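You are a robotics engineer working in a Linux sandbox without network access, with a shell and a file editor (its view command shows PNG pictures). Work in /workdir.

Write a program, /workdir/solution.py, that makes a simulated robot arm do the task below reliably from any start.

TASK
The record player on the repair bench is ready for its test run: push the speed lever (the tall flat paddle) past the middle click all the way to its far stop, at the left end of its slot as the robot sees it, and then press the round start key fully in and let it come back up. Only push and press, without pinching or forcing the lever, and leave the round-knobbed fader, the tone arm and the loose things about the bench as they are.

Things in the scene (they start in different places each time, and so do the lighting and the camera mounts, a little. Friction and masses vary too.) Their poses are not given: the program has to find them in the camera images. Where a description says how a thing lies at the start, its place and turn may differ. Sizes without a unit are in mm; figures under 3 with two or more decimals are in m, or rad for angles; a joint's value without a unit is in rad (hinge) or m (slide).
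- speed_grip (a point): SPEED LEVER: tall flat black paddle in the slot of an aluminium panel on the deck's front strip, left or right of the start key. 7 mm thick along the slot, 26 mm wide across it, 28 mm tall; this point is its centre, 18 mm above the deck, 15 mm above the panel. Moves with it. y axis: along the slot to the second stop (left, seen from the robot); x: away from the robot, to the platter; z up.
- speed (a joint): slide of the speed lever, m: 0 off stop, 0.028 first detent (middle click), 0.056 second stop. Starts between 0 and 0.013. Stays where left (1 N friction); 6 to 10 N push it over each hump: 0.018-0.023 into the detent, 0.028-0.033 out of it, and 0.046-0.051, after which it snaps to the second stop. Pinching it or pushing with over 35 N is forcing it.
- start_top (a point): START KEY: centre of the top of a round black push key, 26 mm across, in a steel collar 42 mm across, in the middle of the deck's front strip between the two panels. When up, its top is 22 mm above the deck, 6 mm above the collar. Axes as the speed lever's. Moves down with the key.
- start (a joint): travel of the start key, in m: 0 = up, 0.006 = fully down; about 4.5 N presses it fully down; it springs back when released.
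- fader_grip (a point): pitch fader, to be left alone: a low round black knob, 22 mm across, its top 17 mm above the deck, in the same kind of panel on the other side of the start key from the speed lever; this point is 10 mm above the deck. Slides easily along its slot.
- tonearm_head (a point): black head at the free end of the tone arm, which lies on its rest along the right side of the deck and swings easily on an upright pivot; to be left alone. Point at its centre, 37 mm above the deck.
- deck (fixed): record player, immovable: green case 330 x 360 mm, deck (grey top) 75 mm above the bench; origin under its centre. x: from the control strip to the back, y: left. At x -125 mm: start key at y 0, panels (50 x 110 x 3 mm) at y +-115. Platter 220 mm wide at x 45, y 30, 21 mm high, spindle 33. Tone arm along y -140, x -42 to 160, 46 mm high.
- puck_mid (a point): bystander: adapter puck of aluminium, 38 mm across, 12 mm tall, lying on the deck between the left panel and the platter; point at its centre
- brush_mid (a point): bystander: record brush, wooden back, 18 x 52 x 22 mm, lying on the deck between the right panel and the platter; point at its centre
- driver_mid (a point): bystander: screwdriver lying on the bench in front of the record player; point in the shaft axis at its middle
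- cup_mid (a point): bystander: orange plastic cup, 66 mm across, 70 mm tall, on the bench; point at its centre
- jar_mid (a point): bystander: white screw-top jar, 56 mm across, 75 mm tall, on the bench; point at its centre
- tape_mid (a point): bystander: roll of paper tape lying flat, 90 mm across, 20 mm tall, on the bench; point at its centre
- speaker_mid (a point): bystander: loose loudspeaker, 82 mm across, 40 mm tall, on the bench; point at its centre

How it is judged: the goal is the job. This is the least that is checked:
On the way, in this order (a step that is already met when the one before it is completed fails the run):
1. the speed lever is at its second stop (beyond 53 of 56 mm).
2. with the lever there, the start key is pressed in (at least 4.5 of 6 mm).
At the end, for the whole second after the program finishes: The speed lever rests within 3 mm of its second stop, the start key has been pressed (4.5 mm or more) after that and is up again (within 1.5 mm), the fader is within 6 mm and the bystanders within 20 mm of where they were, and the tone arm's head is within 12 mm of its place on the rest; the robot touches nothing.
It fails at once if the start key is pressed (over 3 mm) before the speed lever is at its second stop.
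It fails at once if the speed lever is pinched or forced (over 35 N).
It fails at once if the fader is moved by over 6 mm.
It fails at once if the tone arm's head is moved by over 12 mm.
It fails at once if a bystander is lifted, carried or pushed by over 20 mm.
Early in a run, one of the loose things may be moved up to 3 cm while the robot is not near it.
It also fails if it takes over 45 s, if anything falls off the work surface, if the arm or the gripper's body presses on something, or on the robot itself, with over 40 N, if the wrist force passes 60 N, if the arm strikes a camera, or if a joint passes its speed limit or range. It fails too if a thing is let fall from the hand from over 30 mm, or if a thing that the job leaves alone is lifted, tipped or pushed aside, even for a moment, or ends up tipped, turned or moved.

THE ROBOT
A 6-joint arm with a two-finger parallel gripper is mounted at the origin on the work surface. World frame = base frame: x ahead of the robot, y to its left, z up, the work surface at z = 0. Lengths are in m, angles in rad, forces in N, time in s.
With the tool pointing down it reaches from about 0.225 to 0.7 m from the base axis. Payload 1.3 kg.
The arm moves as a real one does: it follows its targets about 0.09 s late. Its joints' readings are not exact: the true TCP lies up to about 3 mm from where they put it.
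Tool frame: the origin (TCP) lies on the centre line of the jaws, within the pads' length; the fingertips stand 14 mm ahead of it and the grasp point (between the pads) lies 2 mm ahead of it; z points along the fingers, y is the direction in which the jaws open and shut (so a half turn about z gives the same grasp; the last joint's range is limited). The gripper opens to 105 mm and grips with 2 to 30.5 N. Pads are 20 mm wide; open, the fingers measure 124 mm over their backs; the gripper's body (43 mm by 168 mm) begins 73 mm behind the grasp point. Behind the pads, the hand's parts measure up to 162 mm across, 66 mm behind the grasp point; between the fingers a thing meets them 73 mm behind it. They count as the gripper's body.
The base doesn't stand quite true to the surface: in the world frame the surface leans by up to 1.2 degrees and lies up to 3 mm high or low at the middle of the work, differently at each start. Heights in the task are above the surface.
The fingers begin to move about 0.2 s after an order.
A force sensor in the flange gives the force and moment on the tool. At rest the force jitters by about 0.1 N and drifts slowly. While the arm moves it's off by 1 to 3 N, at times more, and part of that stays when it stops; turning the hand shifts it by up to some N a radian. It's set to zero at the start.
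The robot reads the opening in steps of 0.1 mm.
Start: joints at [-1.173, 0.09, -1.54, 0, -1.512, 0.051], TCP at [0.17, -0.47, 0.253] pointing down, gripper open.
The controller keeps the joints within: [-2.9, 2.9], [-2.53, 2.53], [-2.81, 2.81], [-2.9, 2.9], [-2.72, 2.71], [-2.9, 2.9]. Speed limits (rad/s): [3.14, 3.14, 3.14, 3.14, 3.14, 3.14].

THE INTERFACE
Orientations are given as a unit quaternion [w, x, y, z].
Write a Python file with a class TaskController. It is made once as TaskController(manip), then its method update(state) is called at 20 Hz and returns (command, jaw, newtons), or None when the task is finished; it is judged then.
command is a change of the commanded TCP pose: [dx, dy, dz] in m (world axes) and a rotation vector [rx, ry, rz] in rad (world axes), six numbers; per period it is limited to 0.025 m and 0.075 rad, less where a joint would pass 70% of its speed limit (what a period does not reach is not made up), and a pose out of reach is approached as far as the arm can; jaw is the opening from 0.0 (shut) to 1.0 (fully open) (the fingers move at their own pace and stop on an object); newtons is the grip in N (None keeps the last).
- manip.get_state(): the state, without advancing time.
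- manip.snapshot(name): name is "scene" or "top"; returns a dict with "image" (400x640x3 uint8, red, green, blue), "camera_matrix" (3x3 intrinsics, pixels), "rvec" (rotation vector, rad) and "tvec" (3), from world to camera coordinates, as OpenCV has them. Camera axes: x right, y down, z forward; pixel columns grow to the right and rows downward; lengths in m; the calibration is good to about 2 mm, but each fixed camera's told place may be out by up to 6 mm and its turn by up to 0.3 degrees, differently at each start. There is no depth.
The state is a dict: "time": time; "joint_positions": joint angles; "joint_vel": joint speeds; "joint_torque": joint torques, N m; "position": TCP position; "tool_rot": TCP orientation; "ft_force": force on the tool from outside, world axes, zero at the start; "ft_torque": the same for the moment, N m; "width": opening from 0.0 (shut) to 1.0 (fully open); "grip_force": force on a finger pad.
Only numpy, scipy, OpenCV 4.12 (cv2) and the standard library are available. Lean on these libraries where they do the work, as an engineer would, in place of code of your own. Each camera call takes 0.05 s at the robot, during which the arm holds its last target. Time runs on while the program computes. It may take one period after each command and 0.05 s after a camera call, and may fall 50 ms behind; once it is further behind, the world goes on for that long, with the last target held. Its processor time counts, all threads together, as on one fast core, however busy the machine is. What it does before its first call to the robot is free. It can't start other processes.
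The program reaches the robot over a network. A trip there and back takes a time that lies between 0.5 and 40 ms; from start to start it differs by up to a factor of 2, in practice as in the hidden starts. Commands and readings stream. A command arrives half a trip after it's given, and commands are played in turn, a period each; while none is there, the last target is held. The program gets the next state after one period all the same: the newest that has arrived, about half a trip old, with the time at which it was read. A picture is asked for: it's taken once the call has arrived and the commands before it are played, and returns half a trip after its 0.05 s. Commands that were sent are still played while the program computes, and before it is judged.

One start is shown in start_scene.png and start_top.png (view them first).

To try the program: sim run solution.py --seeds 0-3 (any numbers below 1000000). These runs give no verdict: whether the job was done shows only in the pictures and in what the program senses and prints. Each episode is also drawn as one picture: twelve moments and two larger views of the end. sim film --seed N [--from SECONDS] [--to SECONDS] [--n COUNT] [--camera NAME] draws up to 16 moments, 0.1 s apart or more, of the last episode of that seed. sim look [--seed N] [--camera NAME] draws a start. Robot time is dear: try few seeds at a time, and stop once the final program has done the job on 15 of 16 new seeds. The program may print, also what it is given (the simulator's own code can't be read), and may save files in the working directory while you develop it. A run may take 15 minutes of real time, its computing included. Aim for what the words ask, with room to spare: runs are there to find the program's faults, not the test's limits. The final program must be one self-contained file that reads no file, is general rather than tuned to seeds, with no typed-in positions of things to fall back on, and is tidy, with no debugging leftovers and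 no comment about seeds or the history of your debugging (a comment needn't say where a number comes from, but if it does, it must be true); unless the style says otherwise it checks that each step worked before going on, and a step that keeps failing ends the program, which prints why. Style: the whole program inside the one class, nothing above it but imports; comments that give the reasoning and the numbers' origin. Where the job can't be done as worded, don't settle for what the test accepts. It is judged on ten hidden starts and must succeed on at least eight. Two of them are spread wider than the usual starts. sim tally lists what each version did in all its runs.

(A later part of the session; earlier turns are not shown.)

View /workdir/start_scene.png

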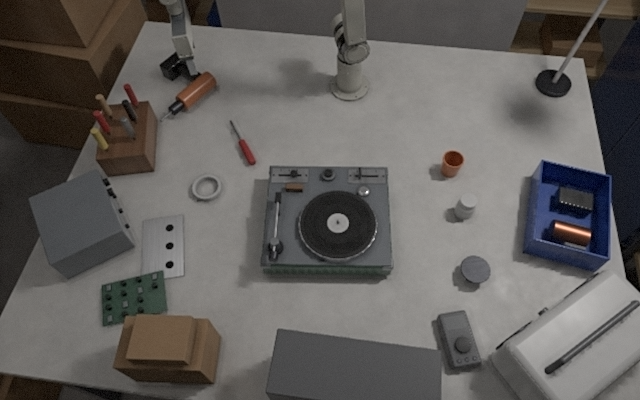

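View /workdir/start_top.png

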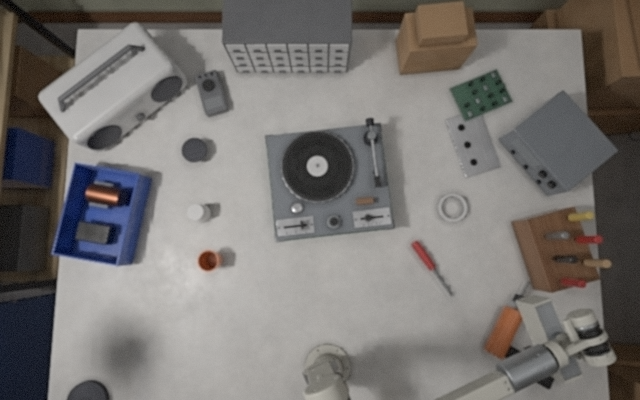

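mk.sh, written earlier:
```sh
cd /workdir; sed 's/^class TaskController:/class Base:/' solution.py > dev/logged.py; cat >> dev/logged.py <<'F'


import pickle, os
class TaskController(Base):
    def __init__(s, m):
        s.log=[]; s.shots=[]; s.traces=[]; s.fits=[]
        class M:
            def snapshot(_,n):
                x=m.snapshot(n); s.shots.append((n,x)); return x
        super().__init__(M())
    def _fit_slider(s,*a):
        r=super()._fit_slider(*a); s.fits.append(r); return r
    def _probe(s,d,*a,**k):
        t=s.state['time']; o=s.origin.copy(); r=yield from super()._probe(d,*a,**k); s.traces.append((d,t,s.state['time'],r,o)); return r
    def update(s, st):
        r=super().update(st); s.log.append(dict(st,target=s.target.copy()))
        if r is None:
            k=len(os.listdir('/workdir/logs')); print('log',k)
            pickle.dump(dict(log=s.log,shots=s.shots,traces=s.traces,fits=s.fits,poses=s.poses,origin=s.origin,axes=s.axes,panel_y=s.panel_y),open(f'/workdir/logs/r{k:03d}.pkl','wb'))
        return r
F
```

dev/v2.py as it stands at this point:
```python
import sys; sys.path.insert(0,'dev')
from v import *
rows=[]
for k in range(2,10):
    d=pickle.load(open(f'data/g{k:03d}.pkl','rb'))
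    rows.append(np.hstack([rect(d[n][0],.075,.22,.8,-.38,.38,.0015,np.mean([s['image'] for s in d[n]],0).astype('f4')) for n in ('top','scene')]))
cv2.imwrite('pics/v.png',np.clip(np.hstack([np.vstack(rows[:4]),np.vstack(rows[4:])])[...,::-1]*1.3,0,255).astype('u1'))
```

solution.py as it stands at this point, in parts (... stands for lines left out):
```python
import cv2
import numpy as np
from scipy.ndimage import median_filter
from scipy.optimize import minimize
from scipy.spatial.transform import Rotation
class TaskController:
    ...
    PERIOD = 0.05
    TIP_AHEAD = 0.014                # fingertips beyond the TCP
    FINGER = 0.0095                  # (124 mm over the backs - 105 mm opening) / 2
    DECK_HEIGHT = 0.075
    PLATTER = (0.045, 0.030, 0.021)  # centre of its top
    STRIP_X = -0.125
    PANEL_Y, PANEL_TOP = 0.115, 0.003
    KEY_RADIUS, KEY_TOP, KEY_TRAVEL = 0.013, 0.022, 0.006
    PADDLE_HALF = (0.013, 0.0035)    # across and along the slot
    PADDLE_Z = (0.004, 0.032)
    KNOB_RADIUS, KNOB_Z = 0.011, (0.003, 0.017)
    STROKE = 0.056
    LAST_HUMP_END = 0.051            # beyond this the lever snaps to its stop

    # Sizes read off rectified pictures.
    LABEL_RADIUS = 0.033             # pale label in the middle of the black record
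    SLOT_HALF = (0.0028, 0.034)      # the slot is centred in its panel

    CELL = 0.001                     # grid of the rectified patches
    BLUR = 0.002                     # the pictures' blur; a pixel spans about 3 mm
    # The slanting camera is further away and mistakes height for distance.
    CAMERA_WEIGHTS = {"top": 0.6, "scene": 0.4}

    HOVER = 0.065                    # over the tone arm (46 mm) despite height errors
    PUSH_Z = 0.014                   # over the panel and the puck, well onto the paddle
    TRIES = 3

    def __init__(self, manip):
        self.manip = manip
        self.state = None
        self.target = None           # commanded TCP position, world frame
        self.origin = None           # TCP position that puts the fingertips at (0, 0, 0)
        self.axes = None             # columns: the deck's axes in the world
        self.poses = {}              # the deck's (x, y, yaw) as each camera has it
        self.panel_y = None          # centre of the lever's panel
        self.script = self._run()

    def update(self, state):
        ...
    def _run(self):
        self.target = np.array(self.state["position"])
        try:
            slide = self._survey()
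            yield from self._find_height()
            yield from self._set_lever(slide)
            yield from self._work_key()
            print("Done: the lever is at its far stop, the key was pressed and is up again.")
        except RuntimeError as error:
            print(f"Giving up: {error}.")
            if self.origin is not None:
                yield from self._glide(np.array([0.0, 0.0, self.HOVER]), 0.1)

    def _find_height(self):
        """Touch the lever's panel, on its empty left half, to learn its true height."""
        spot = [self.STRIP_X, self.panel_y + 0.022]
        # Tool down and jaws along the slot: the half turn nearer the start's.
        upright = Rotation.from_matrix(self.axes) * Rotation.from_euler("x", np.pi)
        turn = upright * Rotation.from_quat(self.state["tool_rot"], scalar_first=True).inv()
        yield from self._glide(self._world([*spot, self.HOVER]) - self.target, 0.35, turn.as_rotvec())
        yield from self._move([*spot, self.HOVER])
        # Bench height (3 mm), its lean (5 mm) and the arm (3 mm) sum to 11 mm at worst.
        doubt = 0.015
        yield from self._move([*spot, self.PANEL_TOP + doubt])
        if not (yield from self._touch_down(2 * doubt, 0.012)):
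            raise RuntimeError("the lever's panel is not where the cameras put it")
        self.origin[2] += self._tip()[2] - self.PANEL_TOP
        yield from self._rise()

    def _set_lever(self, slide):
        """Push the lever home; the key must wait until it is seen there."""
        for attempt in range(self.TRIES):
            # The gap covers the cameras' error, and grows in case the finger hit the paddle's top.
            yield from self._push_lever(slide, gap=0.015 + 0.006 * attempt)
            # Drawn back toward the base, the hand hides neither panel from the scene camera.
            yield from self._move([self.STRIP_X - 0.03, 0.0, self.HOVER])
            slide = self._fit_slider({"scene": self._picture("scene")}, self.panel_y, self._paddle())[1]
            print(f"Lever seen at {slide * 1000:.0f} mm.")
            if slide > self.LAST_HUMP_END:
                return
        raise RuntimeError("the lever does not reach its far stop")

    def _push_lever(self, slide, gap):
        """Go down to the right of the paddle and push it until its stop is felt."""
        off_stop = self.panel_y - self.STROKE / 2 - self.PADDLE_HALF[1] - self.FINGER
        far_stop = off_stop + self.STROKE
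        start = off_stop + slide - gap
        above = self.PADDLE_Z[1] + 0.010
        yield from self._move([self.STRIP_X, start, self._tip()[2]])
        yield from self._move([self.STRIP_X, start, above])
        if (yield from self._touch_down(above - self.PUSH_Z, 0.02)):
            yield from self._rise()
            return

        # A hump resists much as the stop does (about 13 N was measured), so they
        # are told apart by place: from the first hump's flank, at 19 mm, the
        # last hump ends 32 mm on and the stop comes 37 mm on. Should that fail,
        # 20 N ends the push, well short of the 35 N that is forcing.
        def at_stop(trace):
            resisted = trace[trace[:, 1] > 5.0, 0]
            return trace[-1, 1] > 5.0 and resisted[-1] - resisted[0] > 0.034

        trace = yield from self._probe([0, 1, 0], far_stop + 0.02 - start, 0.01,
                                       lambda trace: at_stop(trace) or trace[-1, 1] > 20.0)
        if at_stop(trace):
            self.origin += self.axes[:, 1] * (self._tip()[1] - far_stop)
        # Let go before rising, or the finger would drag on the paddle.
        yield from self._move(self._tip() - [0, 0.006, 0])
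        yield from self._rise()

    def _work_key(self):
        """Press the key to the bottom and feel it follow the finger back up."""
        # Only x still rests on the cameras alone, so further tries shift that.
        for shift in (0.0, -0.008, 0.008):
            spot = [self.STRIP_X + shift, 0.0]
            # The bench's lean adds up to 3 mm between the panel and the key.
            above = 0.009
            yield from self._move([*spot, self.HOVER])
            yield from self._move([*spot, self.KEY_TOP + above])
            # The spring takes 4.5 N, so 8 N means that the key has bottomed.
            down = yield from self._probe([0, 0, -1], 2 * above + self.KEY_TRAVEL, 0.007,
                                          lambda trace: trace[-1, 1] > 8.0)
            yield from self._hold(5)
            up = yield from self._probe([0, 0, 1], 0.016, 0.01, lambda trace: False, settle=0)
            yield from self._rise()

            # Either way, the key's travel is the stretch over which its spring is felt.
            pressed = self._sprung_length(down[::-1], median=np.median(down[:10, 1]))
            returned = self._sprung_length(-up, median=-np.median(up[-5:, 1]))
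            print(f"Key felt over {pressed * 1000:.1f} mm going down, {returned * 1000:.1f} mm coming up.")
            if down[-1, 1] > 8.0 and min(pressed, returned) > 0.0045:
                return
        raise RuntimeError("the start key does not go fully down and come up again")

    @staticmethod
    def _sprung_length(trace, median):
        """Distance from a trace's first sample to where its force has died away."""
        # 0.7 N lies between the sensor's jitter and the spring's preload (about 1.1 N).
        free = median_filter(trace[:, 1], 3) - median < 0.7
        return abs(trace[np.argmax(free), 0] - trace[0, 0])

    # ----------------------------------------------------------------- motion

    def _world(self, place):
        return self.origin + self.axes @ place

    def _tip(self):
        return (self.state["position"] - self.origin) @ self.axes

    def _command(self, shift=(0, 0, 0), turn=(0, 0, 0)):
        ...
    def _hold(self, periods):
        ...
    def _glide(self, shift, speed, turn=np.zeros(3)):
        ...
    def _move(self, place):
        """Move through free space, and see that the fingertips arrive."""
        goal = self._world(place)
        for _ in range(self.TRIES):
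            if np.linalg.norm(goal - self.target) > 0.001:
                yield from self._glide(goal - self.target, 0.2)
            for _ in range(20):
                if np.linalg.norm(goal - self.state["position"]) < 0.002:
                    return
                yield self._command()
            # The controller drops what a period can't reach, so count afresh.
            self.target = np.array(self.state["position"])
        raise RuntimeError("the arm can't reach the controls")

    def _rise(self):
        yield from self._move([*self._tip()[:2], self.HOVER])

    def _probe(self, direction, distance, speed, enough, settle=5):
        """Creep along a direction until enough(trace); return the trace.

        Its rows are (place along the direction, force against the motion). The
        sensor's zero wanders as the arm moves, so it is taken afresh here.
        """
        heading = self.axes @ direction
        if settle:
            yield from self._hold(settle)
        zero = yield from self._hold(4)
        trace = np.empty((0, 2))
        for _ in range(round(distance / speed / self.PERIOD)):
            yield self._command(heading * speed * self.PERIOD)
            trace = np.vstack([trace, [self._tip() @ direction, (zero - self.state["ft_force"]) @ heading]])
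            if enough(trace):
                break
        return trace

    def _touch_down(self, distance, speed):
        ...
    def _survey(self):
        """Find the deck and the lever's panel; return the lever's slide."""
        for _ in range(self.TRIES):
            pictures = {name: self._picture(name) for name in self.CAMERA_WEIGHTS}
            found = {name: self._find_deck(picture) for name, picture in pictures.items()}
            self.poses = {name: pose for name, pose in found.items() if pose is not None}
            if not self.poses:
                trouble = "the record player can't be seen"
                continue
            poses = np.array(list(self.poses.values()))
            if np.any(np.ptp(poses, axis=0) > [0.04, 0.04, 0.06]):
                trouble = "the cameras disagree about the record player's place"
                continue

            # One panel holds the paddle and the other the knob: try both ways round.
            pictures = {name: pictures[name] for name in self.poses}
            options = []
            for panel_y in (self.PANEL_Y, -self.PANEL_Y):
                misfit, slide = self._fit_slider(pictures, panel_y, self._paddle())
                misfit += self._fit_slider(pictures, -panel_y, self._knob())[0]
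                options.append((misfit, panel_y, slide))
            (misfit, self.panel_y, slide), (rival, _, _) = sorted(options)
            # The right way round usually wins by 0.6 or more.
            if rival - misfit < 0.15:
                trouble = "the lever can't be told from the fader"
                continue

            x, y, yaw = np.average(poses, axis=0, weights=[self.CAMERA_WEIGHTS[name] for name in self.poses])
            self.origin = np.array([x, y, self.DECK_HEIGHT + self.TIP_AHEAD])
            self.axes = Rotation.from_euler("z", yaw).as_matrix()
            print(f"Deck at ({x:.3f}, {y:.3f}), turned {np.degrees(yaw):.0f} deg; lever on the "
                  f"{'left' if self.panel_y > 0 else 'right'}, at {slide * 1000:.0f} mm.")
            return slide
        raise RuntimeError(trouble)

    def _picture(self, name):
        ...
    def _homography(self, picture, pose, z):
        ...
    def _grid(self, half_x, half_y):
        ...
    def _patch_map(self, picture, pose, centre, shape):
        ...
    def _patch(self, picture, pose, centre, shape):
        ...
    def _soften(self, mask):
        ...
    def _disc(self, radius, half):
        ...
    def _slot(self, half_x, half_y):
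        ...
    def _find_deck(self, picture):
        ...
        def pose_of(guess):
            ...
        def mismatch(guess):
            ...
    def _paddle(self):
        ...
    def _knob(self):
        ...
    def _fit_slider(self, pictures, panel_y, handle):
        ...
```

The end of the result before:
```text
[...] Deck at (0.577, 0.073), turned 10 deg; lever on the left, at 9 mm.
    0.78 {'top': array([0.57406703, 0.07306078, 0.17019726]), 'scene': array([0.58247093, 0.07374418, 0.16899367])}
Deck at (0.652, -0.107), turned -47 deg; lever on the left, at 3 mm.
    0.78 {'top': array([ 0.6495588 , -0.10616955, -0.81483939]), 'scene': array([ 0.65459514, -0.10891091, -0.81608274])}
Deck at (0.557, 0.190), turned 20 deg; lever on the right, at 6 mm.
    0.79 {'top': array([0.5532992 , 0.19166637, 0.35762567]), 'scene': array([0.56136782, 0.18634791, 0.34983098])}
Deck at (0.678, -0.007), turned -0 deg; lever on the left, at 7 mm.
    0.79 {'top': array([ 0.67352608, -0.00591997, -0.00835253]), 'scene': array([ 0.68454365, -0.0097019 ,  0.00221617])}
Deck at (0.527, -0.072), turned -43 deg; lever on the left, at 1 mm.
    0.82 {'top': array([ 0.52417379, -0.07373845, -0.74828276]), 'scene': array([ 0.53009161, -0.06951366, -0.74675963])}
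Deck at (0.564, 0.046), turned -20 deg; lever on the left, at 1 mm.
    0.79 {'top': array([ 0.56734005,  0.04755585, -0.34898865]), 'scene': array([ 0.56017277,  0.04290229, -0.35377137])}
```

```bash
cd /workdir; cat > dev/an.py <<'E'
import sys,pickle,numpy as np,cv2
np.set_printoptions(precision=1,suppress=True,linewidth=220)
rows=[];pics=[]
def plot(tr,W=380,H=200):
    im=np.full((H,W,3),255,'u1'); x=tr[:,0]*1e3; lo,hi=x.min(),x.max()+1e-6
    Y=lambda f:int(H*(20-f)/34)
    for f in(-10,-5,0,5,10,15): cv2.line(im,(0,Y(f)),(W,Y(f)),(200,200,200) if f else (0,0,0))
    s=5 if hi-lo<40 else 10
    for v in np.arange(np.ceil(lo/s)*s,hi,s): u=int((v-lo)/(hi-lo)*(W-20))+10; cv2.line(im,(u,0),(u,H),(220,220,220)); cv2.putText(im,'%d'%v,(u-12,H-4),0,.35,(0,0,0))
    cv2.polylines(im,[np.array([[int((a-lo)/(hi-lo)*(W-20))+10,Y(f)] for a,f in zip(x,tr[:,1])])],False,(200,0,0),1,cv2.LINE_AA)
    cv2.rectangle(im,(0,0),(W-1,H-1),(0,0,0)); return im
for k in sys.argv[1:]:
    d=pickle.load(open(f'logs/r{int(k):03d}.pkl','rb')); T=d['traces']
    o0=T[0][4]; py=d['panel_y']
    print(k,'corr',(d['origin']-o0)@d['axes']*1e3,'camdiff',np.r_[(d['poses']['scene']-d['poses']['top'])[:2],0]@d['axes']*1e3,'margin %.2f'%abs(d['fits'][0][0]+d['fits'][1][0]-d['fits'][2][0]-d['fits'][3][0]),'times',[(round(t[1],1),round(t[2],1)) for t in T])
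    for t in T:
        if t[0][1]==1:
            tr=t[3]; r=tr[tr[:,1]>5,0]; 
            if len(r): print('    span %.1f hump peak %.1f end %.1f gap %.1f'%((r[-1]-r[0])*1e3,tr[:-5,1].max(),tr[-1,1],(tr[np.argmax(np.convolve(tr[:,1],np.ones(5)/5,'same')>.8),0]-tr[0,0])*1e3))
    rows.append(np.hstack([plot(t[3]) for t in (T+T)[:5]]))
cv2.imwrite('pics/v.png',np.vstack(rows))
E
sim run dev/logged.py --seeds 2-4; python3 dev/an.py 1 2 3
```

View /workdir/pics/v.png

```text
seed 2: ran (27.97 s, 0.93 s of it while the program computed)
  peaks (forces smoothed over 0.04 s; joint_speed as a share of its limit): {'wrist_N': 21.06, 'joint_speed': 0.26}
  printed:
    Deck at (0.603, -0.107), turned -36 deg; lever on the right, at 8 mm.
    Lever seen at 57 mm.
    Key felt over 6.6 mm going down, 6.4 mm coming up.
    Done: the lever is at its far stop, the key was pressed and is up again.
    log 3
seed 3: ran (28.23 s, 0.92 s of it while the program computed)
  peaks (forces smoothed over 0.04 s; joint_speed as a share of its limit): {'wrist_N': 18.49, 'joint_speed': 0.22}
  printed:
    Deck at (0.691, -0.076), turned 0 deg; lever on the right, at 8 mm.
    Lever seen at 54 mm.
    Key felt over 6.3 mm going down, 6.3 mm coming up.
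    Done: the lever is at its far stop, the key was pressed and is up again.
    log 2
seed 4: ran (27.03 s, 0.91 s of it while the program computed)
  peaks (forces smoothed over 0.04 s; joint_speed as a share of its limit): {'wrist_N': 18.19, 'joint_speed': 0.29}
  printed:
    Deck at (0.561, 0.101), turned -3 deg; lever on the right, at 10 mm.
    Lever seen at 56 mm.
    Key felt over 6.1 mm going down, 6.3 mm coming up.
    Done: the lever is at its far stop, the key was pressed and is up again.
    log 1
seed 2 drawn, picture: /workdir/pics/film_14_2.png
seed 3 drawn, picture: /workdir/pics/film_14_3.png
seed 4 drawn, picture: /workdir/pics/film_14_4.png
3 run
1 corr [0. 3. 3.] camdiff [-5.7  1.1  0. ] margin 1.43 times [(4.4, 6.0), (8.4, 10.2), (10.2, 17.3), (20.3, 23.3), (23.5, 25.3)]
    span 36.3 hump peak 17.0 end 7.5 gap 18.2
2 corr [ 0.   5.5 -2.9] camdiff [2.8 4.5 0. ] margin 1.26 times [(4.2, 6.5), (8.3, 10.1), (10.1, 17.9), (21.4, 24.4), (24.7, 26.5)]
    span 36.0 hump peak 16.2 end 9.6 gap 21.8
3 corr [ 0.   0.  -3.1] camdiff [-7.9  5.1  0. ] margin 0.77 times [(4.3, 6.5), (8.5, 10.4), (10.4, 17.0), (20.1, 23.0), (23.2, 25.0)]
    span 30.0 hump peak 15.8 end 20.0 gap 12.8
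```

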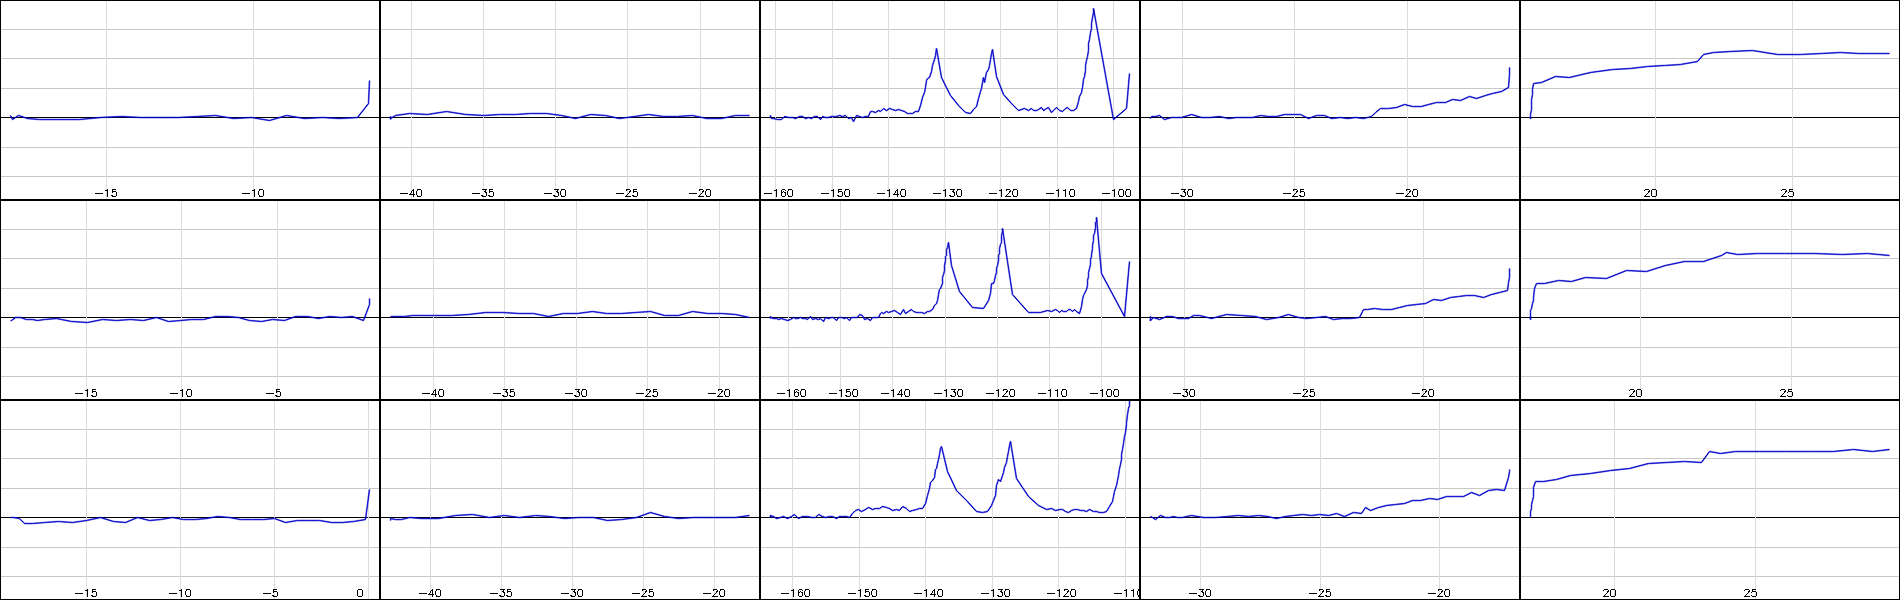

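```bash
cd /workdir; cat > dev/a2.py <<'E'
import sys,pickle,numpy as np
from scipy.spatial.transform import Rotation as Rot
np.set_printoptions(precision=1,suppress=True,linewidth=220,floatmode='fixed')
for k in sys.argv[1:]:
    d=pickle.load(open(f'logs/r{int(k):03d}.pkl','rb')); t=[t for t in d['traces'] if t[0][1]==1][0]; A=d['axes']
    L=[l for l in d['log'] if t[1]+.25<l['time']<t[2]+.5]
    f0=np.mean([l['ft_force'] for l in L[:8]],0); t0=np.mean([l['ft_torque'] for l in L[:8]],0); R0=Rot.from_quat(L[5]['tool_rot'],scalar_first=True)
    print(k)
    for i,l in enumerate(L):
        f=(l['ft_force']-f0)@A; m=(l['ft_torque']-t0)@A
        if -f[1]>9 or i%12==0: print('%.2f'%l['time'],(l['position']-t[4])@A*1e3,(l['target']-l['position'])@A*1e3,f,m*100,'arm %.0f'%(m[0]/f[1]*1e3),(Rot.from_quat(l['tool_rot'],scalar_first=True)*R0.inv()).as_rotvec(degrees=True)@A,'w %.2f g %.1f'%(l['width']*105,l['grip_force']))
E
python3 dev/a2.py 3 2
```

```text
3
10.68 [-124.5 -163.4   15.1] [-0.5  0.4 -1.1] [-0.2 -0.1 -0.1] [ 0.1 -0.5  0.2] arm -7 [-0.0 -0.0 -0.0] w 0.43 g 0.0
11.28 [-125.5 -160.8   14.1] [ 0.5  2.8 -0.1] [-0.5  0.3  0.7] [-1.0  1.0 -0.4] arm -39 [-0.0  0.1 -0.0] w 0.43 g 0.0
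11.88 [-124.6 -154.0   15.2] [-0.4  2.0 -1.2] [ 0.4 -0.2 -0.1] [0.9 0.7 0.8] arm -60 [ 0.0 -0.0 -0.0] w 0.43 g 0.0
12.48 [-124.5 -148.1   15.3] [-0.5  2.1 -1.3] [-0.2 -1.4  0.3] [-15.6  10.0   1.2] arm 115 [ 0.0 -0.0 -0.0] w 0.43 g 0.5
13.08 [-124.4 -141.9   15.3] [-0.6  1.9 -1.3] [-0.3 -1.2  0.2] [-17.0  12.3   1.8] arm 146 [ 0.0 -0.0 -0.0] w 0.43 g 0.5
13.68 [-124.4 -138.2   15.3] [-0.6  4.2 -1.3] [-1.6 -9.1  3.4] [-150.5   27.8    3.3] arm 165 [-0.2  0.0 -0.1] w 0.43 g 4.6
13.73 [-124.4 -138.1   15.4] [-0.6  4.6 -1.4] [-1.7 -9.7  3.9] [-165.9   29.4    3.1] arm 171 [-0.2  0.0 -0.1] w 0.43 g 5.0
13.78 [-124.4 -137.9   15.4] [-0.6  4.9 -1.4] [ -1.5 -10.6   3.7] [-178.5   31.6    4.6] arm 168 [-0.3  0.0 -0.1] w 0.43 g 5.5
13.83 [-124.4 -137.8   15.4] [-0.6  5.3 -1.4] [ -1.7 -11.6   4.5] [-193.8   34.3    4.9] arm 167 [-0.3  0.1 -0.1] w 0.43 g 5.9
13.88 [-124.4 -137.6   15.4] [-0.6  5.6 -1.4] [ -1.8 -12.0   4.1] [-194.3   35.0    5.2] arm 161 [-0.3  0.1 -0.2] w 0.43 g 5.6
14.28 [-124.5 -129.8   15.4] [-0.5  1.8 -1.4] [-0.0 -2.9  1.1] [-48.1   3.5  -0.1] arm 167 [-0.0 -0.0  0.0] w 0.43 g 1.5
14.68 [-124.4 -127.9   15.4] [-0.6  3.9 -1.4] [-2.2 -9.3  4.8] [-155.3   43.6    3.7] arm 166 [-0.2  0.0 -0.1] w 0.43 g 4.8
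14.73 [-124.4 -127.8   15.4] [-0.6  4.3 -1.4] [ -2.7 -10.2   5.3] [-169.2   45.8    3.4] arm 165 [-0.2  0.0 -0.1] w 0.43 g 5.2
14.78 [-124.4 -127.6   15.5] [-0.6  4.6 -1.5] [ -2.8 -11.1   5.2] [-183.6   47.6    4.4] arm 165 [-0.2  0.0 -0.1] w 0.43 g 5.6
14.83 [-124.4 -127.5   15.4] [-0.6  5.0 -1.4] [ -3.0 -12.1   5.7] [-197.5   49.4    3.6] arm 163 [-0.3  0.0 -0.1] w 0.43 g 6.1
14.88 [-124.4 -127.3   15.5] [-0.6  5.3 -1.5] [ -3.2 -12.9   5.8] [-211.6   53.6    4.5] arm 164 [-0.3  0.0 -0.1] w 0.43 g 6.5
15.48 [-124.5 -117.7   15.3] [-0.5  1.7 -1.3] [-0.1 -1.2  1.8] [-17.3   1.0   0.5] arm 145 [ 0.0 -0.0  0.0] w 0.43 g 0.5
16.08 [-124.4 -112.0   15.2] [-0.6  2.0 -1.2] [-1.2 -2.7  2.1] [-41.0  14.3   0.5] arm 154 [ 0.0 -0.0 -0.0] w 0.43 g 1.3
16.43 [-124.4 -110.8   15.3] [-0.6  4.3 -1.3] [-1.3 -9.0  4.0] [-148.3   28.5    2.7] arm 165 [-0.2  0.0 -0.1] w 0.43 g 4.5
16.48 [-124.4 -110.6   15.3] [-0.6  4.6 -1.3] [-1.7 -9.8  4.6] [-163.7   31.1    3.6] arm 167 [-0.2  0.0 -0.1] w 0.43 g 5.0
16.53 [-124.4 -110.5   15.3] [-0.6  5.0 -1.3] [ -1.8 -10.6   4.8] [-178.1   34.7    3.6] arm 168 [-0.3  0.1 -0.1] w 0.43 g 5.4
16.58 [-124.4 -110.4   15.3] [-0.6  5.4 -1.3] [ -2.1 -11.5   5.3] [-191.6   36.5    4.2] arm 167 [-0.3  0.1 -0.1] w 0.43 g 5.9
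16.63 [-124.4 -110.3   15.3] [-0.6  5.8 -1.3] [ -2.7 -12.4   5.8] [-205.8   39.5    4.5] arm 165 [-0.3  0.1 -0.1] w 0.43 g 6.3
16.68 [-124.4 -110.1   15.3] [-0.6  6.1 -1.3] [ -2.5 -13.7   5.5] [-220.5   41.7    3.9] arm 161 [-0.4  0.1 -0.2] w 0.43 g 6.8
16.73 [-124.4 -110.0   15.3] [-0.6  6.5 -1.3] [ -2.2 -14.4   6.3] [-235.7   45.3    6.2] arm 164 [-0.4  0.1 -0.2] w 0.43 g 7.2
16.78 [-124.4 -109.9   15.3] [-0.6  6.9 -1.3] [ -2.5 -15.7   6.4] [-252.1   48.1    6.1] arm 160 [-0.5  0.1 -0.2] w 0.43 g 7.7
16.83 [-124.4 -109.8   15.3] [-0.6  7.3 -1.3] [ -2.5 -16.1   7.0] [-266.5   50.3    5.7] arm 166 [-0.5  0.1 -0.2] w 0.43 g 8.1
16.88 [-124.4 -109.7   15.3] [-0.6  7.7 -1.3] [ -2.9 -17.5   7.5] [-280.5   51.3    6.1] arm 160 [-0.5  0.1 -0.2] w 0.43 g 8.6
16.93 [-124.4 -109.5   15.3] [-0.6  8.0 -1.3] [ -3.2 -18.4   7.9] [-296.7   55.9    5.7] arm 161 [-0.6  0.1 -0.2] w 0.43 g 9.1
16.98 [-124.4 -109.4   15.3] [-0.6  8.4 -1.3] [ -3.3 -18.9   7.7] [-310.8   58.5    5.8] arm 165 [-0.6  0.1 -0.2] w 0.43 g 9.5
17.03 [-124.4 -109.3   15.3] [-0.5  7.3 -1.2] [ -3.0 -19.9   7.6] [-326.3   61.5    7.7] arm 164 [-0.6  0.2 -0.2] w 0.43 g 10.0
17.28 [-123.6 -105.4   15.2] [-0.8 -9.9  0.1] [0.1 0.6 0.1] [ 2.5 -1.4 -0.3] arm 44 [0.0 0.0 0.2] w 0.43 g 0.0
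2
10.41 [-124.9 -163.6   15.1] [-0.1  0.6 -1.1] [ 0.1 -0.1 -0.2] [ 0.1 -0.8  0.1] arm -14 [ 0.0 -0.0 -0.0] w 0.43 g 0.0
11.01 [-125.2 -160.2   12.9] [0.2 2.2 1.1] [ 0.6  0.4 -0.1] [-0.0 -1.7  0.2] arm -0 [0.1 0.2 0.0] w 0.43 g 0.0
11.61 [-124.8 -154.3   15.2] [-0.2  2.3 -1.2] [ 0.1  0.3 -0.3] [1.2 1.0 0.3] arm 39 [ 0.0 -0.0 -0.0] w 0.43 g 0.0
12.21 [-124.8 -148.3   15.3] [-0.2  2.3 -1.3] [-0.2  0.4  0.0] [-0.6 -0.2  0.8] arm -16 [-0.0 -0.0 -0.0] w 0.43 g 0.0
12.81 [-124.8 -142.4   15.3] [-0.2  2.4 -1.3] [-0.1 -0.7  0.0] [-14.1   1.4   0.4] arm 213 [-0.0 -0.0 -0.0] w 0.43 g 0.5
13.41 [-124.8 -136.5   15.4] [-0.2  2.5 -1.4] [ 0.5 -1.4 -0.8] [-17.8  -4.1   0.0] arm 132 [-0.0 -0.0  0.0] w 0.43 g 0.5
14.01 [-124.8 -131.3   15.4] [-0.2  3.3 -1.4] [ 0.7 -3.9 -0.9] [-67.9 -10.6  -1.1] arm 176 [-0.1 -0.1 -0.1] w 0.43 g 2.0
14.41 [-124.9 -130.0   15.5] [-0.1  6.0 -1.5] [ 2.7 -9.7 -3.2] [-165.4  -37.8    0.2] arm 170 [-0.3 -0.1 -0.2] w 0.43 g 4.8
14.46 [-124.9 -129.8   15.5] [-0.1  6.3 -1.5] [  2.7 -10.4  -3.4] [-177.1  -42.0    0.0] arm 171 [-0.3 -0.1 -0.2] w 0.43 g 5.1
14.51 [-124.9 -129.7   15.5] [-0.1  6.7 -1.5] [  2.8 -10.6  -3.7] [-188.5  -45.9   -0.7] arm 178 [-0.3 -0.1 -0.2] w 0.43 g 5.4
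14.56 [-124.9 -129.6   15.5] [-0.1  7.1 -1.5] [  3.0 -11.6  -4.3] [-200.4  -48.5   -0.1] arm 173 [-0.3 -0.2 -0.2] w 0.43 g 5.8
14.61 [-124.9 -129.5   15.5] [-0.1  7.5 -1.5] [  3.2 -12.0  -4.0] [-213.2  -51.7    0.5] arm 178 [-0.4 -0.2 -0.2] w 0.43 g 6.1
14.66 [-124.9 -129.4   15.5] [-0.1  7.9 -1.5] [  3.0 -12.9  -4.4] [-224.2  -55.8   -0.2] arm 174 [-0.4 -0.2 -0.3] w 0.43 g 6.4
15.21 [-124.9 -120.2   15.5] [-0.1  4.2 -1.5] [ 1.3 -7.6 -1.8] [-130.7  -24.7    0.6] arm 171 [-0.1 -0.1 -0.1] w 0.43 g 3.8
15.36 [-124.9 -119.8   15.5] [-0.1  5.3 -1.5] [ 2.1 -9.8 -2.3] [-164.7  -34.9   -0.5] arm 169 [-0.2 -0.1 -0.1] w 0.43 g 4.8
15.41 [-124.9 -119.7   15.5] [-0.1  5.7 -1.5] [  2.3 -10.6  -2.6] [-176.0  -37.9   -0.2] arm 167 [-0.2 -0.1 -0.2] w 0.43 g 5.1
15.46 [-124.9 -119.6   15.5] [-0.1  6.1 -1.5] [  2.6 -11.0  -3.2] [-188.7  -41.2    0.1] arm 171 [-0.3 -0.1 -0.2] w 0.43 g 5.4
15.51 [-124.9 -119.5   15.5] [-0.1  6.5 -1.5] [  3.1 -11.8  -3.5] [-199.6  -44.8    0.5] arm 170 [-0.3 -0.1 -0.2] w 0.43 g 5.8
15.56 [-124.9 -119.4   15.6] [-0.1  6.9 -1.6] [  3.4 -12.5  -3.5] [-212.3  -49.7   -0.5] arm 170 [-0.3 -0.1 -0.2] w 0.43 g 6.1
15.61 [-124.9 -119.2   15.5] [-0.1  7.2 -1.5] [  3.1 -12.8  -3.8] [-223.2  -51.8    0.8] arm 175 [-0.3 -0.1 -0.2] w 0.43 g 6.4
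15.66 [-124.9 -119.1   15.6] [-0.1  7.6 -1.6] [  3.8 -14.0  -3.6] [-235.0  -55.6    0.5] arm 168 [-0.4 -0.1 -0.3] w 0.43 g 6.8
15.71 [-124.9 -119.0   15.6] [-0.1  8.0 -1.6] [  4.1 -14.6  -4.3] [-246.4  -59.6    0.6] arm 169 [-0.4 -0.2 -0.3] w 0.43 g 7.1
15.76 [-125.0 -118.9   15.6] [-0.0  8.4 -1.6] [  4.5 -15.2  -4.5] [-258.3  -62.9    1.2] arm 170 [-0.4 -0.2 -0.3] w 0.43 g 7.4
15.81 [-124.9 -117.1   15.5] [-0.1  7.1 -1.5] [ 1.3 -3.9 -0.3] [-67.2 -14.3  -0.3] arm 173 [-0.2 -0.2 -0.3] w 0.43 g 2.1
16.41 [-124.7 -106.0   15.4] [-0.3  2.0 -1.4] [ 0.1 -1.4  0.5] [-17.5  -6.7  -0.2] arm 123 [ 0.0 -0.0  0.0] w 0.43 g 0.5
17.01 [-124.8 -102.5   15.5] [-0.2  4.5 -1.5] [ 1.4 -7.0 -0.6] [-123.9  -26.6   -0.5] arm 176 [-0.1 -0.1 -0.1] w 0.43 g 3.6
17.16 [-124.8 -102.2   15.5] [-0.2  5.7 -1.5] [ 2.5 -9.0 -1.6] [-158.6  -35.9    0.5] arm 176 [-0.2 -0.1 -0.2] w 0.43 g 4.6
17.21 [-124.8 -102.1   15.5] [-0.2  6.1 -1.5] [ 2.8 -9.9 -1.9] [-169.6  -39.7    0.6] arm 171 [-0.2 -0.1 -0.2] w 0.43 g 4.9
17.26 [-124.8 -102.0   15.5] [-0.2  6.5 -1.5] [  2.8 -10.4  -2.1] [-181.9  -42.0    1.3] arm 174 [-0.3 -0.1 -0.2] w 0.43 g 5.3
17.31 [-124.8 -101.9   15.5] [-0.2  6.9 -1.5] [  3.3 -10.8  -2.2] [-193.5  -46.1   -0.1] arm 180 [-0.3 -0.1 -0.2] w 0.43 g 5.6
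17.36 [-124.8 -101.8   15.6] [-0.2  7.3 -1.6] [  3.0 -11.8  -2.5] [-204.4  -50.0    1.2] arm 174 [-0.3 -0.2 -0.3] w 0.43 g 6.0
17.41 [-124.9 -101.7   15.5] [-0.1  7.7 -1.5] [  3.2 -12.4  -2.5] [-216.5  -52.9    0.2] arm 175 [-0.4 -0.2 -0.3] w 0.43 g 6.3
17.46 [-124.9 -101.6   15.6] [-0.1  8.1 -1.6] [  3.4 -13.1  -3.0] [-228.5  -56.0    1.0] arm 174 [-0.4 -0.2 -0.3] w 0.43 g 6.6
17.51 [-124.9 -101.5   15.6] [-0.1  8.5 -1.6] [  3.6 -14.0  -3.4] [-240.8  -59.0    0.6] arm 172 [-0.4 -0.2 -0.3] w 0.43 g 7.0
17.56 [-124.9 -101.4   15.6] [-0.1  8.9 -1.6] [  3.5 -14.3  -3.6] [-251.4  -61.8    0.7] arm 175 [-0.4 -0.2 -0.3] w 0.43 g 7.3
17.61 [-124.9 -101.3   15.6] [-0.1  9.3 -1.6] [  4.1 -15.3  -3.6] [-264.7  -66.8    1.0] arm 173 [-0.5 -0.2 -0.3] w 0.43 g 7.6
17.66 [-124.9 -101.2   15.6] [-0.1  9.7 -1.6] [  4.1 -16.2  -3.9] [-275.4  -69.5    0.7] arm 170 [-0.5 -0.2 -0.4] w 0.43 g 8.0
17.71 [-124.9 -101.0   15.6] [-0.1 10.0 -1.6] [  4.5 -16.4  -4.2] [-287.1  -71.7    1.6] arm 175 [-0.5 -0.2 -0.4] w 0.43 g 8.3
17.76 [-124.9 -100.9   15.6] [-0.1 10.4 -1.6] [  5.1 -17.0  -4.4] [-298.9  -75.2    0.6] arm 176 [-0.5 -0.2 -0.4] w 0.43 g 8.6
17.91 [-124.8  -94.5   15.6] [-0.2  4.3 -1.5] [ 2.0 -9.6 -2.3] [-171.2  -34.0   -0.1] arm 178 [-0.2 -0.1 -0.2] w 0.43 g 5.1
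17.96 [-124.8  -94.5   15.6] [-0.1  2.3 -1.2] [  2.6 -10.5  -1.4] [-176.7  -40.5    0.3] arm 169 [-0.3 -0.1 -0.2] w 0.43 g 5.2
18.01 [-124.8  -94.5   15.6] [-0.1 -0.5 -0.8] [  2.8 -10.6  -2.1] [-182.3  -43.3   -0.3] arm 173 [-0.3 -0.1 -0.2] w 0.43 g 5.3
18.06 [-124.8  -94.5   15.6] [-0.0 -3.3 -0.4] [  2.6 -10.6  -2.2] [-181.7  -43.8    0.4] arm 171 [-0.3 -0.1 -0.2] w 0.43 g 5.3
18.21 [-125.7  -95.0   16.0] [ 0.8 -5.6 -0.5] [ 0.9 -0.1  0.0] [-1.7 -2.8  0.9] arm 278 [-0.0 -0.0  0.0] w 0.43 g 0.1
```

```bash
cd /workdir; python3 - <<'E'
s=open('dev/logged.py').read()
s=s.replace('Rotation.from_euler("x", np.pi)','Rotation.from_euler("x", np.pi+0.3)').replace('PUSH_Z = 0.014','PUSH_Z = 0.010').replace('            yield from self._work_key()\n','')
open('dev/exp2.py','w').write(s)
E
sim run dev/exp2.py --seeds 2; python3 dev/an.py 4; python3 dev/a2.py 4
```

```text
seed 2: ran (20.38 s, 0.92 s of it while the program computed)
  peaks (forces smoothed over 0.04 s; joint_speed as a share of its limit): {'wrist_N': 13.18, 'joint_speed': 0.21}
  printed:
    Deck at (0.603, -0.107), turned -36 deg; lever on the right, at 8 mm.
    Lever seen at 57 mm.
    Done: the lever is at its far stop, the key was pressed and is up again.
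    log 4
seed 2 drawn, picture: /workdir/pics/film_15_2.png
1 run
4 corr [ 0.  -6.2 -1.1] camdiff [-7.9  5.1  0. ] margin 0.77 times [(4.2, 6.3), (8.4, 10.4), (10.4, 16.7)]
    span 36.1 hump peak 12.0 end 5.5 gap 9.5
4
10.72 [-124.6 -163.3   11.1] [-0.4  0.3 -1.1] [-0.0  0.4 -0.2] [ 0.3  0.6 -0.5] arm 7 [-0.0  0.0 -0.0] w 0.43 g 0.0
11.32 [-124.7 -160.2   11.1] [-0.3  2.2 -1.1] [-0.2 -0.1  0.4] [-0.9  0.2 -0.3] arm 153 [-0.0 -0.0  0.0] w 0.43 g 0.0
11.92 [-125.4 -154.2   10.4] [ 0.4  2.2 -0.4] [-0.2 -1.2  0.8] [-15.9  -1.0   0.5] arm 131 [-0.0  0.1 -0.0] w 0.43 g 0.5
12.52 [-124.7 -148.0   11.1] [-0.3  2.0 -1.1] [-0.4 -1.3 -1.2] [-22.0  12.0   5.0] arm 168 [-0.0  0.0 -0.0] w 0.43 g 0.5
13.12 [-124.6 -142.6   11.2] [-0.4  2.6 -1.2] [-1.8 -4.7 -0.1] [-77.5  29.3  11.3] arm 164 [-0.0  0.0 -0.0] w 0.43 g 2.3
13.42 [-124.6 -141.0   11.2] [-0.4  4.0 -1.2] [-2.9 -9.4  1.8] [-139.3   49.4   18.2] arm 148 [-0.2  0.0 -0.1] w 0.43 g 4.4
13.47 [-124.6 -140.8   11.2] [-0.4  4.3 -1.2] [ -3.4 -10.1   2.1] [-153.2   52.1   19.6] arm 152 [-0.2  0.0 -0.1] w 0.43 g 4.8
13.52 [-124.6 -140.6   11.2] [-0.4  4.6 -1.2] [ -3.5 -10.9   2.5] [-165.3   57.2   20.4] arm 152 [-0.2  0.0 -0.1] w 0.43 g 5.2
13.72 [-124.6 -136.7   11.3] [-0.4  2.7 -1.3] [-1.7 -2.5 -0.2] [-36.0  32.7  11.2] arm 144 [-0.1  0.0 -0.0] w 0.43 g 1.1
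14.32 [-124.3 -131.4   11.4] [-0.7  3.4 -1.4] [-2.1 -7.0  1.6] [-123.3   30.7   11.3] arm 176 [-0.1 -0.0 -0.1] w 0.43 g 3.8
14.47 [-124.3 -130.7   11.4] [-0.7  4.2 -1.4] [ -2.9 -10.0   2.6] [-158.3   42.2   15.0] arm 158 [-0.2 -0.0 -0.1] w 0.43 g 5.0
14.52 [-124.3 -130.6   11.4] [-0.7  4.6 -1.4] [ -2.8 -11.0   2.6] [-171.8   47.5   18.0] arm 157 [-0.2  0.0 -0.1] w 0.43 g 5.5
14.92 [-124.4 -123.4   11.5] [-0.6  1.4 -1.5] [-1.0 -1.4 -0.4] [-18.4  10.6   2.3] arm 127 [ 0.0 -0.0  0.0] w 0.43 g 0.5
15.52 [-124.4 -117.8   11.5] [-0.6  1.8 -1.5] [-0.9 -1.3  1.3] [-13.6  10.1   2.1] arm 107 [ 0.0 -0.0 -0.0] w 0.43 g 0.5
16.12 [-124.3 -114.0   11.5] [-0.7  4.0 -1.5] [-2.8 -9.1  5.1] [-124.6   43.6   15.0] arm 137 [-0.2 -0.0 -0.1] w 0.43 g 4.4
16.17 [-124.3 -113.9   11.5] [-0.7  4.4 -1.5] [ -3.1 -10.0   5.2] [-140.0   48.3   16.0] arm 140 [-0.2 -0.0 -0.1] w 0.43 g 4.9
16.22 [-124.3 -113.7   11.5] [-0.7  4.7 -1.5] [ -3.1 -11.0   5.9] [-154.7   53.3   18.8] arm 140 [-0.2 -0.0 -0.1] w 0.43 g 5.4
16.27 [-124.3 -113.6   11.5] [-0.7  5.1 -1.5] [ -3.2 -11.8   5.7] [-168.6   57.8   21.2] arm 142 [-0.3  0.0 -0.1] w 0.43 g 5.9
16.72 [-124.2 -106.2   11.3] [-0.7  1.2 -1.3] [-0.3 -5.4  1.9] [-77.8   5.1   2.2] arm 145 [-0.0 -0.0 -0.0] w 0.43 g 2.6
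```

```bash
cd /workdir; cat > dev/kin.py <<'E'
import pickle,numpy as np
from scipy.spatial.transform import Rotation as Rot
from scipy.optimize import least_squares
np.set_printoptions(precision=4,suppress=True,linewidth=200)
L=[l for k in(1,2,3,4) for l in pickle.load(open(f'logs/r{k:03d}.pkl','rb'))['log'][::3]]
q=np.array([l['joint_positions'] for l in L]); p=np.array([l['position'] for l in L]); R=Rot.from_quat([l['tool_rot'] for l in L],scalar_first=True)
print(q.min(0),q.max(0))
z=R.apply([0,0,1]); B=Rot.from_euler('z',-q[:,:1]); pl=B.apply(p); zl=B.apply(z)
def res(x,s):
    w=pl-x[0]*zl; a=q[:,1]; b=q[:,1]+s*q[:,2]
    return np.r_[w[:,0]-(x[1]+x[3]*np.sin(a)+x[4]*np.cos(a)+x[5]*np.sin(b)+x[6]*np.cos(b)), w[:,2]-(x[2]+x[3]*np.cos(a)-x[4]*np.sin(a)+x[5]*np.cos(b)-x[6]*np.sin(b)), w[:,1]-x[7]]
for s in(1,-1):
    o=least_squares(res,np.full(8,.1),args=(s,)); print(s,o.x,np.abs(o.fun).max())
E
python3 dev/kin.py
```

```text
[-1.1725 -0.2851 -2.0214 -0.0103 -1.5115 -0.3686] [ 0.3296  0.5257 -1.2807  0.327  -1.0858  0.6487]
1 [ 0.2654  0.0748  0.2638  0.1185  0.7954  0.403   0.1491 -0.0247] 0.035093342247357606
-1 [ 0.2694 -0.0036  0.2236  0.3296 -0.0062  0.4804  0.0016 -0.0249] 0.007799255395941729
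```

```bash
cd /workdir; python3 - <<'E'
s=open('solution.py').read()
def rep(a,b):
    global s
    assert s.count(a)==1,a
    s=s.replace(a,b)
rep('''    PUSH_Z = 0.014                   # over the panel and the puck, well onto the paddle
''','''    # An upright finger, being tapered, bears on the paddle's top edge, and the humps
    # then take up to 20 N. Leaning, it pushes low with its tip, and they take about 12.
    LEAN = 0.3
    PUSH_Z = 0.011                   # the leaning tip's low corner clears the panel by 5 mm
''')
rep('''        self.origin = None           # TCP position that puts the fingertips at (0, 0, 0)
''','''        self.rotation = None         # commanded tool orientation
        self.origin = None           # the middle of the deck's top, world frame
''')
rep('''        self.target = np.array(self.state["position"])
        try:
''','''        self.target, self.rotation = self._measured_pose()
        try:
''')
rep('''yield from self._glide(np.array([0.0, 0.0, self.HOVER]), 0.1)''','''yield from self._glide(self.target + [0, 0, self.HOVER], self.rotation)''')
rep('''        # Tool down and jaws along the slot: the half turn nearer the start's.
        upright = Rotation.from_matrix(self.axes) * Rotation.from_euler("x", np.pi)
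        turn = upright * Rotation.from_quat(self.state["tool_rot"], scalar_first=True).inv()
        yield from self._glide(self._world([*spot, self.HOVER]) - self.target, 0.35, turn.as_rotvec())
''','')
a=s.index('    def _set_lever'); b=s.index('    def _work_key')
s=s[:a]+'''    def _set_lever(self, slide):
        """Push the lever home; the key must wait until it is seen there."""
        for attempt in range(self.TRIES):
            # The gap covers the cameras' error, and grows in case the finger met the paddle's top.
            felt = yield from self._push_lever(slide, gap=0.016 + 0.005 * attempt)
            # Drawn back toward the base, the hand hides neither panel from the scene camera.
            yield from self._move([self.STRIP_X - 0.03, 0.0, self.HOVER])
            slide = self._fit_slider({"scene": self._picture("scene")}, self.panel_y, self._paddle())[1]
            print(f"Lever seen at {slide * 1000:.0f} mm; its stop was {'felt' if felt else 'not felt'}.")
            # The picture is good to a few mm; it gets more leeway where touch bears it out.
            if slide > self.LAST_HUMP[0 if felt else 1]:
                return
        raise RuntimeError("the lever does not reach its far stop")

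    def _push_lever(self, slide, gap):
        """Go down to the right of the paddle and push it left; return whether its stop was felt."""
        off_stop = self.panel_y - self.STROKE / 2 - self.PADDLE_HALF[1] - self.FINGER
        far_stop = off_stop + self.STROKE
        start = off_stop + slide - gap
        above = self.PADDLE_Z[1] + 0.010
        yield from self._move([self.STRIP_X, start, self.HOVER], self.LEAN)
        yield from self._move([self.STRIP_X, start, above], self.LEAN)
        if (yield from self._touch_down(above - self.PUSH_Z, 0.02)):
            yield from self._rise(self.LEAN)
            return False

        # A hump resists much as the stop does, so they are told apart by place:
        # the first hump passes 5 N at about 19 mm, the last one ends 32 mm further
        # on and the stop comes 37 mm on. Failing that, 22 N ends the push, well
        # short of the 35 N that is forcing.
        def at_stop(trace):
            resisted = trace[trace[:, 1] > 5.0, 0]
            return trace[-1, 1] > 5.0 and resisted[-1] - resisted[0] > 0.034

        # The 20 mm extra allow for the cameras' error and the arm's give.
        trace = yield from self._probe([0, 1, 0], far_stop + 0.02 - start, 0.01,
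                                       lambda trace: at_stop(trace) or trace[-1, 1] > 22.0)
        felt = at_stop(trace)
        if felt:
            self.origin += self.axes[:, 1] * (self._tip()[1] - far_stop)
        # Let go before rising, or the finger would drag on the paddle.
        yield from self._move(self._tip() - [0, 0.006, 0], self.LEAN)
        yield from self._rise(self.LEAN)
        return felt

'''+s[b:]
rep('''    LAST_HUMP_END = 0.051            # beyond this the lever snaps to its stop''','''    LAST_HUMP = (0.046, 0.051)       # beyond it the lever snaps to its stop''')
rep("median=np.median(down","zero=np.median(down"); rep("median=-np.median(up","zero=-np.median(up")
rep("def _sprung_length(trace, median)","def _sprung_length(trace, zero)"); rep("3) - median <","3) - zero <")
a=s.index('    def _world'); b=s.index('    def _probe')
s=s[:a]+'''    def _measured_pose(self):
        return np.array(self.state["position"]), Rotation.from_quat(self.state["tool_rot"], scalar_first=True)

    def _tip(self):
        position, rotation = self._measured_pose()
        return (position + rotation.apply([0, 0, self.TIP_AHEAD]) - self.origin) @ self.axes

    def _command(self, shift=(0, 0, 0), turn=(0, 0, 0)):
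        """One period's order. The jaws are held firmly shut throughout."""
        self.target = self.target + shift
        self.rotation = Rotation.from_rotvec(turn) * self.rotation
        return np.r_[shift, turn].astype(float), 0.0, 20.0

    def _hold(self, periods):
        """Stand still; return the mean force over that time."""
        forces = []
        for _ in range(periods):
            yield self._command()
            forces.append(self.state["ft_force"])
        return np.mean(forces, axis=0)

    def _glide(self, position, rotation):
        """Take the commanded TCP pose (world frame) straight to another, with a smooth start and end."""
        shift = position - self.target
        turn = (rotation * self.rotation.inv()).as_rotvec()
        # A half cosine peaks at pi / 2 times its mean rate: here at 0.35 m/s or 1 rad/s.
        duration = max(0.4, np.pi / 2 * max(np.linalg.norm(shift) / 0.35, np.linalg.norm(turn)))
        phase = np.linspace(0, np.pi, int(np.ceil(duration / self.PERIOD)) + 1)
        for share in -np.diff(np.cos(phase)) / 2:
            yield self._command(share * shift, share * turn)

    def _move(self, place, lean=0.0):
        """Move through free space, and see that the fingertips arrive.

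        The tool points down, its jaws along the slot; a lean sets the tips ahead to the left.
        """
        rotation = Rotation.from_matrix(self.axes) * Rotation.from_euler("x", np.pi + lean)
        position = self.origin + self.axes @ place - rotation.apply([0, 0, self.TIP_AHEAD])
        for _ in range(self.TRIES):
            yield from self._glide(position, rotation)
            for _ in range(20):
                now, turned = self._measured_pose()
                if np.linalg.norm(position - now) < 0.002 and (rotation * turned.inv()).magnitude() < 0.02:
                    return
                yield self._command()
            # The controller drops what a period can't reach, so count afresh.
            self.target, self.rotation = self._measured_pose()
        raise RuntimeError("the arm can't reach the controls")

    def _rise(self, lean=0.0):
        yield from self._move([*self._tip()[:2], self.HOVER], lean)

'''+s[b:]
rep("self.DECK_HEIGHT + self.TIP_AHEAD]","self.DECK_HEIGHT]")
open('solution.py','w').write(s)
E
sh dev/mk.sh
cat > dev/survey.py <<'E'
import sys,pickle,subprocess,os; sys.path.insert(0,'.')
import numpy as np,cv2
from solution import TaskController as T
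ref=pickle.load(open('data/g001.pkl','rb'))['top'][0]
for s in range(26,130):
    f=f'pics/top_{s}.png'
    if not os.path.exists(f): os.rename(subprocess.run(['sim','look','--seed',str(s),'--camera','top'],capture_output=True,text=True).stdout.split()[-1],f)
    im=cv2.imread(f)[...,::-1]
    class M:
        def snapshot(_,n): return dict(ref,image=im)
    c=T(M()); p=c._find_deck(c._picture('top'))
    if p is None: print(s,'none',im.mean()); continue
    a=p[2]; R=np.array([[np.cos(a),-np.sin(a)],[np.sin(a),np.cos(a)]])
    print(s,'%.2f %.2f %.0f'%(p[0],p[1],np.degrees(a)),'rR %.2f rL %.2f'%tuple(np.linalg.norm(p[:2]+R@[-.125,y]) for y in(-.17,.14)),'lum %.0f'%im[100:300,200:450].mean())
E
time python3 dev/survey.py > dev/survey.txt; grep none dev/survey.txt; for k in 2 3 4 6 8 10; do echo col $k; sort -g -k$k dev/survey.txt | sed -n '1,2p'; sort -g -k$k dev/survey.txt | tail -2; done
```

```text
114 none 115.39304296875
col 2
114 none 115.39304296875
67 0.51 -0.14 -21 rR 0.42 rL 0.45 lum 148
70 0.72 0.08 6 rR 0.62 rL 0.62 lum 154
84 0.73 0.04 -5 rR 0.60 rL 0.64 lum 154
col 3
43 0.60 -0.18 -8 rR 0.56 rL 0.50 lum 138
79 0.68 -0.17 -10 rR 0.61 rL 0.58 lum 149
105 0.55 0.18 9 rR 0.45 rL 0.50 lum 150
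114 none 115.39304296875
col 4
114 none 115.39304296875
118 0.65 -0.02 -36 rR 0.46 rL 0.65 lum 145
99 0.66 0.08 26 rR 0.64 rL 0.51 lum 152
97 0.61 0.08 44 rR 0.65 rL 0.44 lum 149
col 6
114 none 115.39304296875
90 0.53 -0.01 -30 rR 0.35 rL 0.52 lum 148
53 0.69 0.10 23 rR 0.65 rL 0.55 lum 148
97 0.61 0.08 44 rR 0.65 rL 0.44 lum 149
col 8
114 none 115.39304296875
75 0.58 -0.02 23 rR 0.57 rL 0.41 lum 154
118 0.65 -0.02 -36 rR 0.46 rL 0.65 lum 145
69 0.72 0.05 -9 rR 0.57 rL 0.65 lum 143
col 10
114 none 115.39304296875
43 0.60 -0.18 -8 rR 0.56 rL 0.50 lum 138
63 0.70 0.02 -5 rR 0.58 rL 0.61 lum 155
72 0.56 -0.14 -19 rR 0.46 rL 0.48 lum 155

real	3m26.543s
user	0m48.663s
sys	0m1.771s
```

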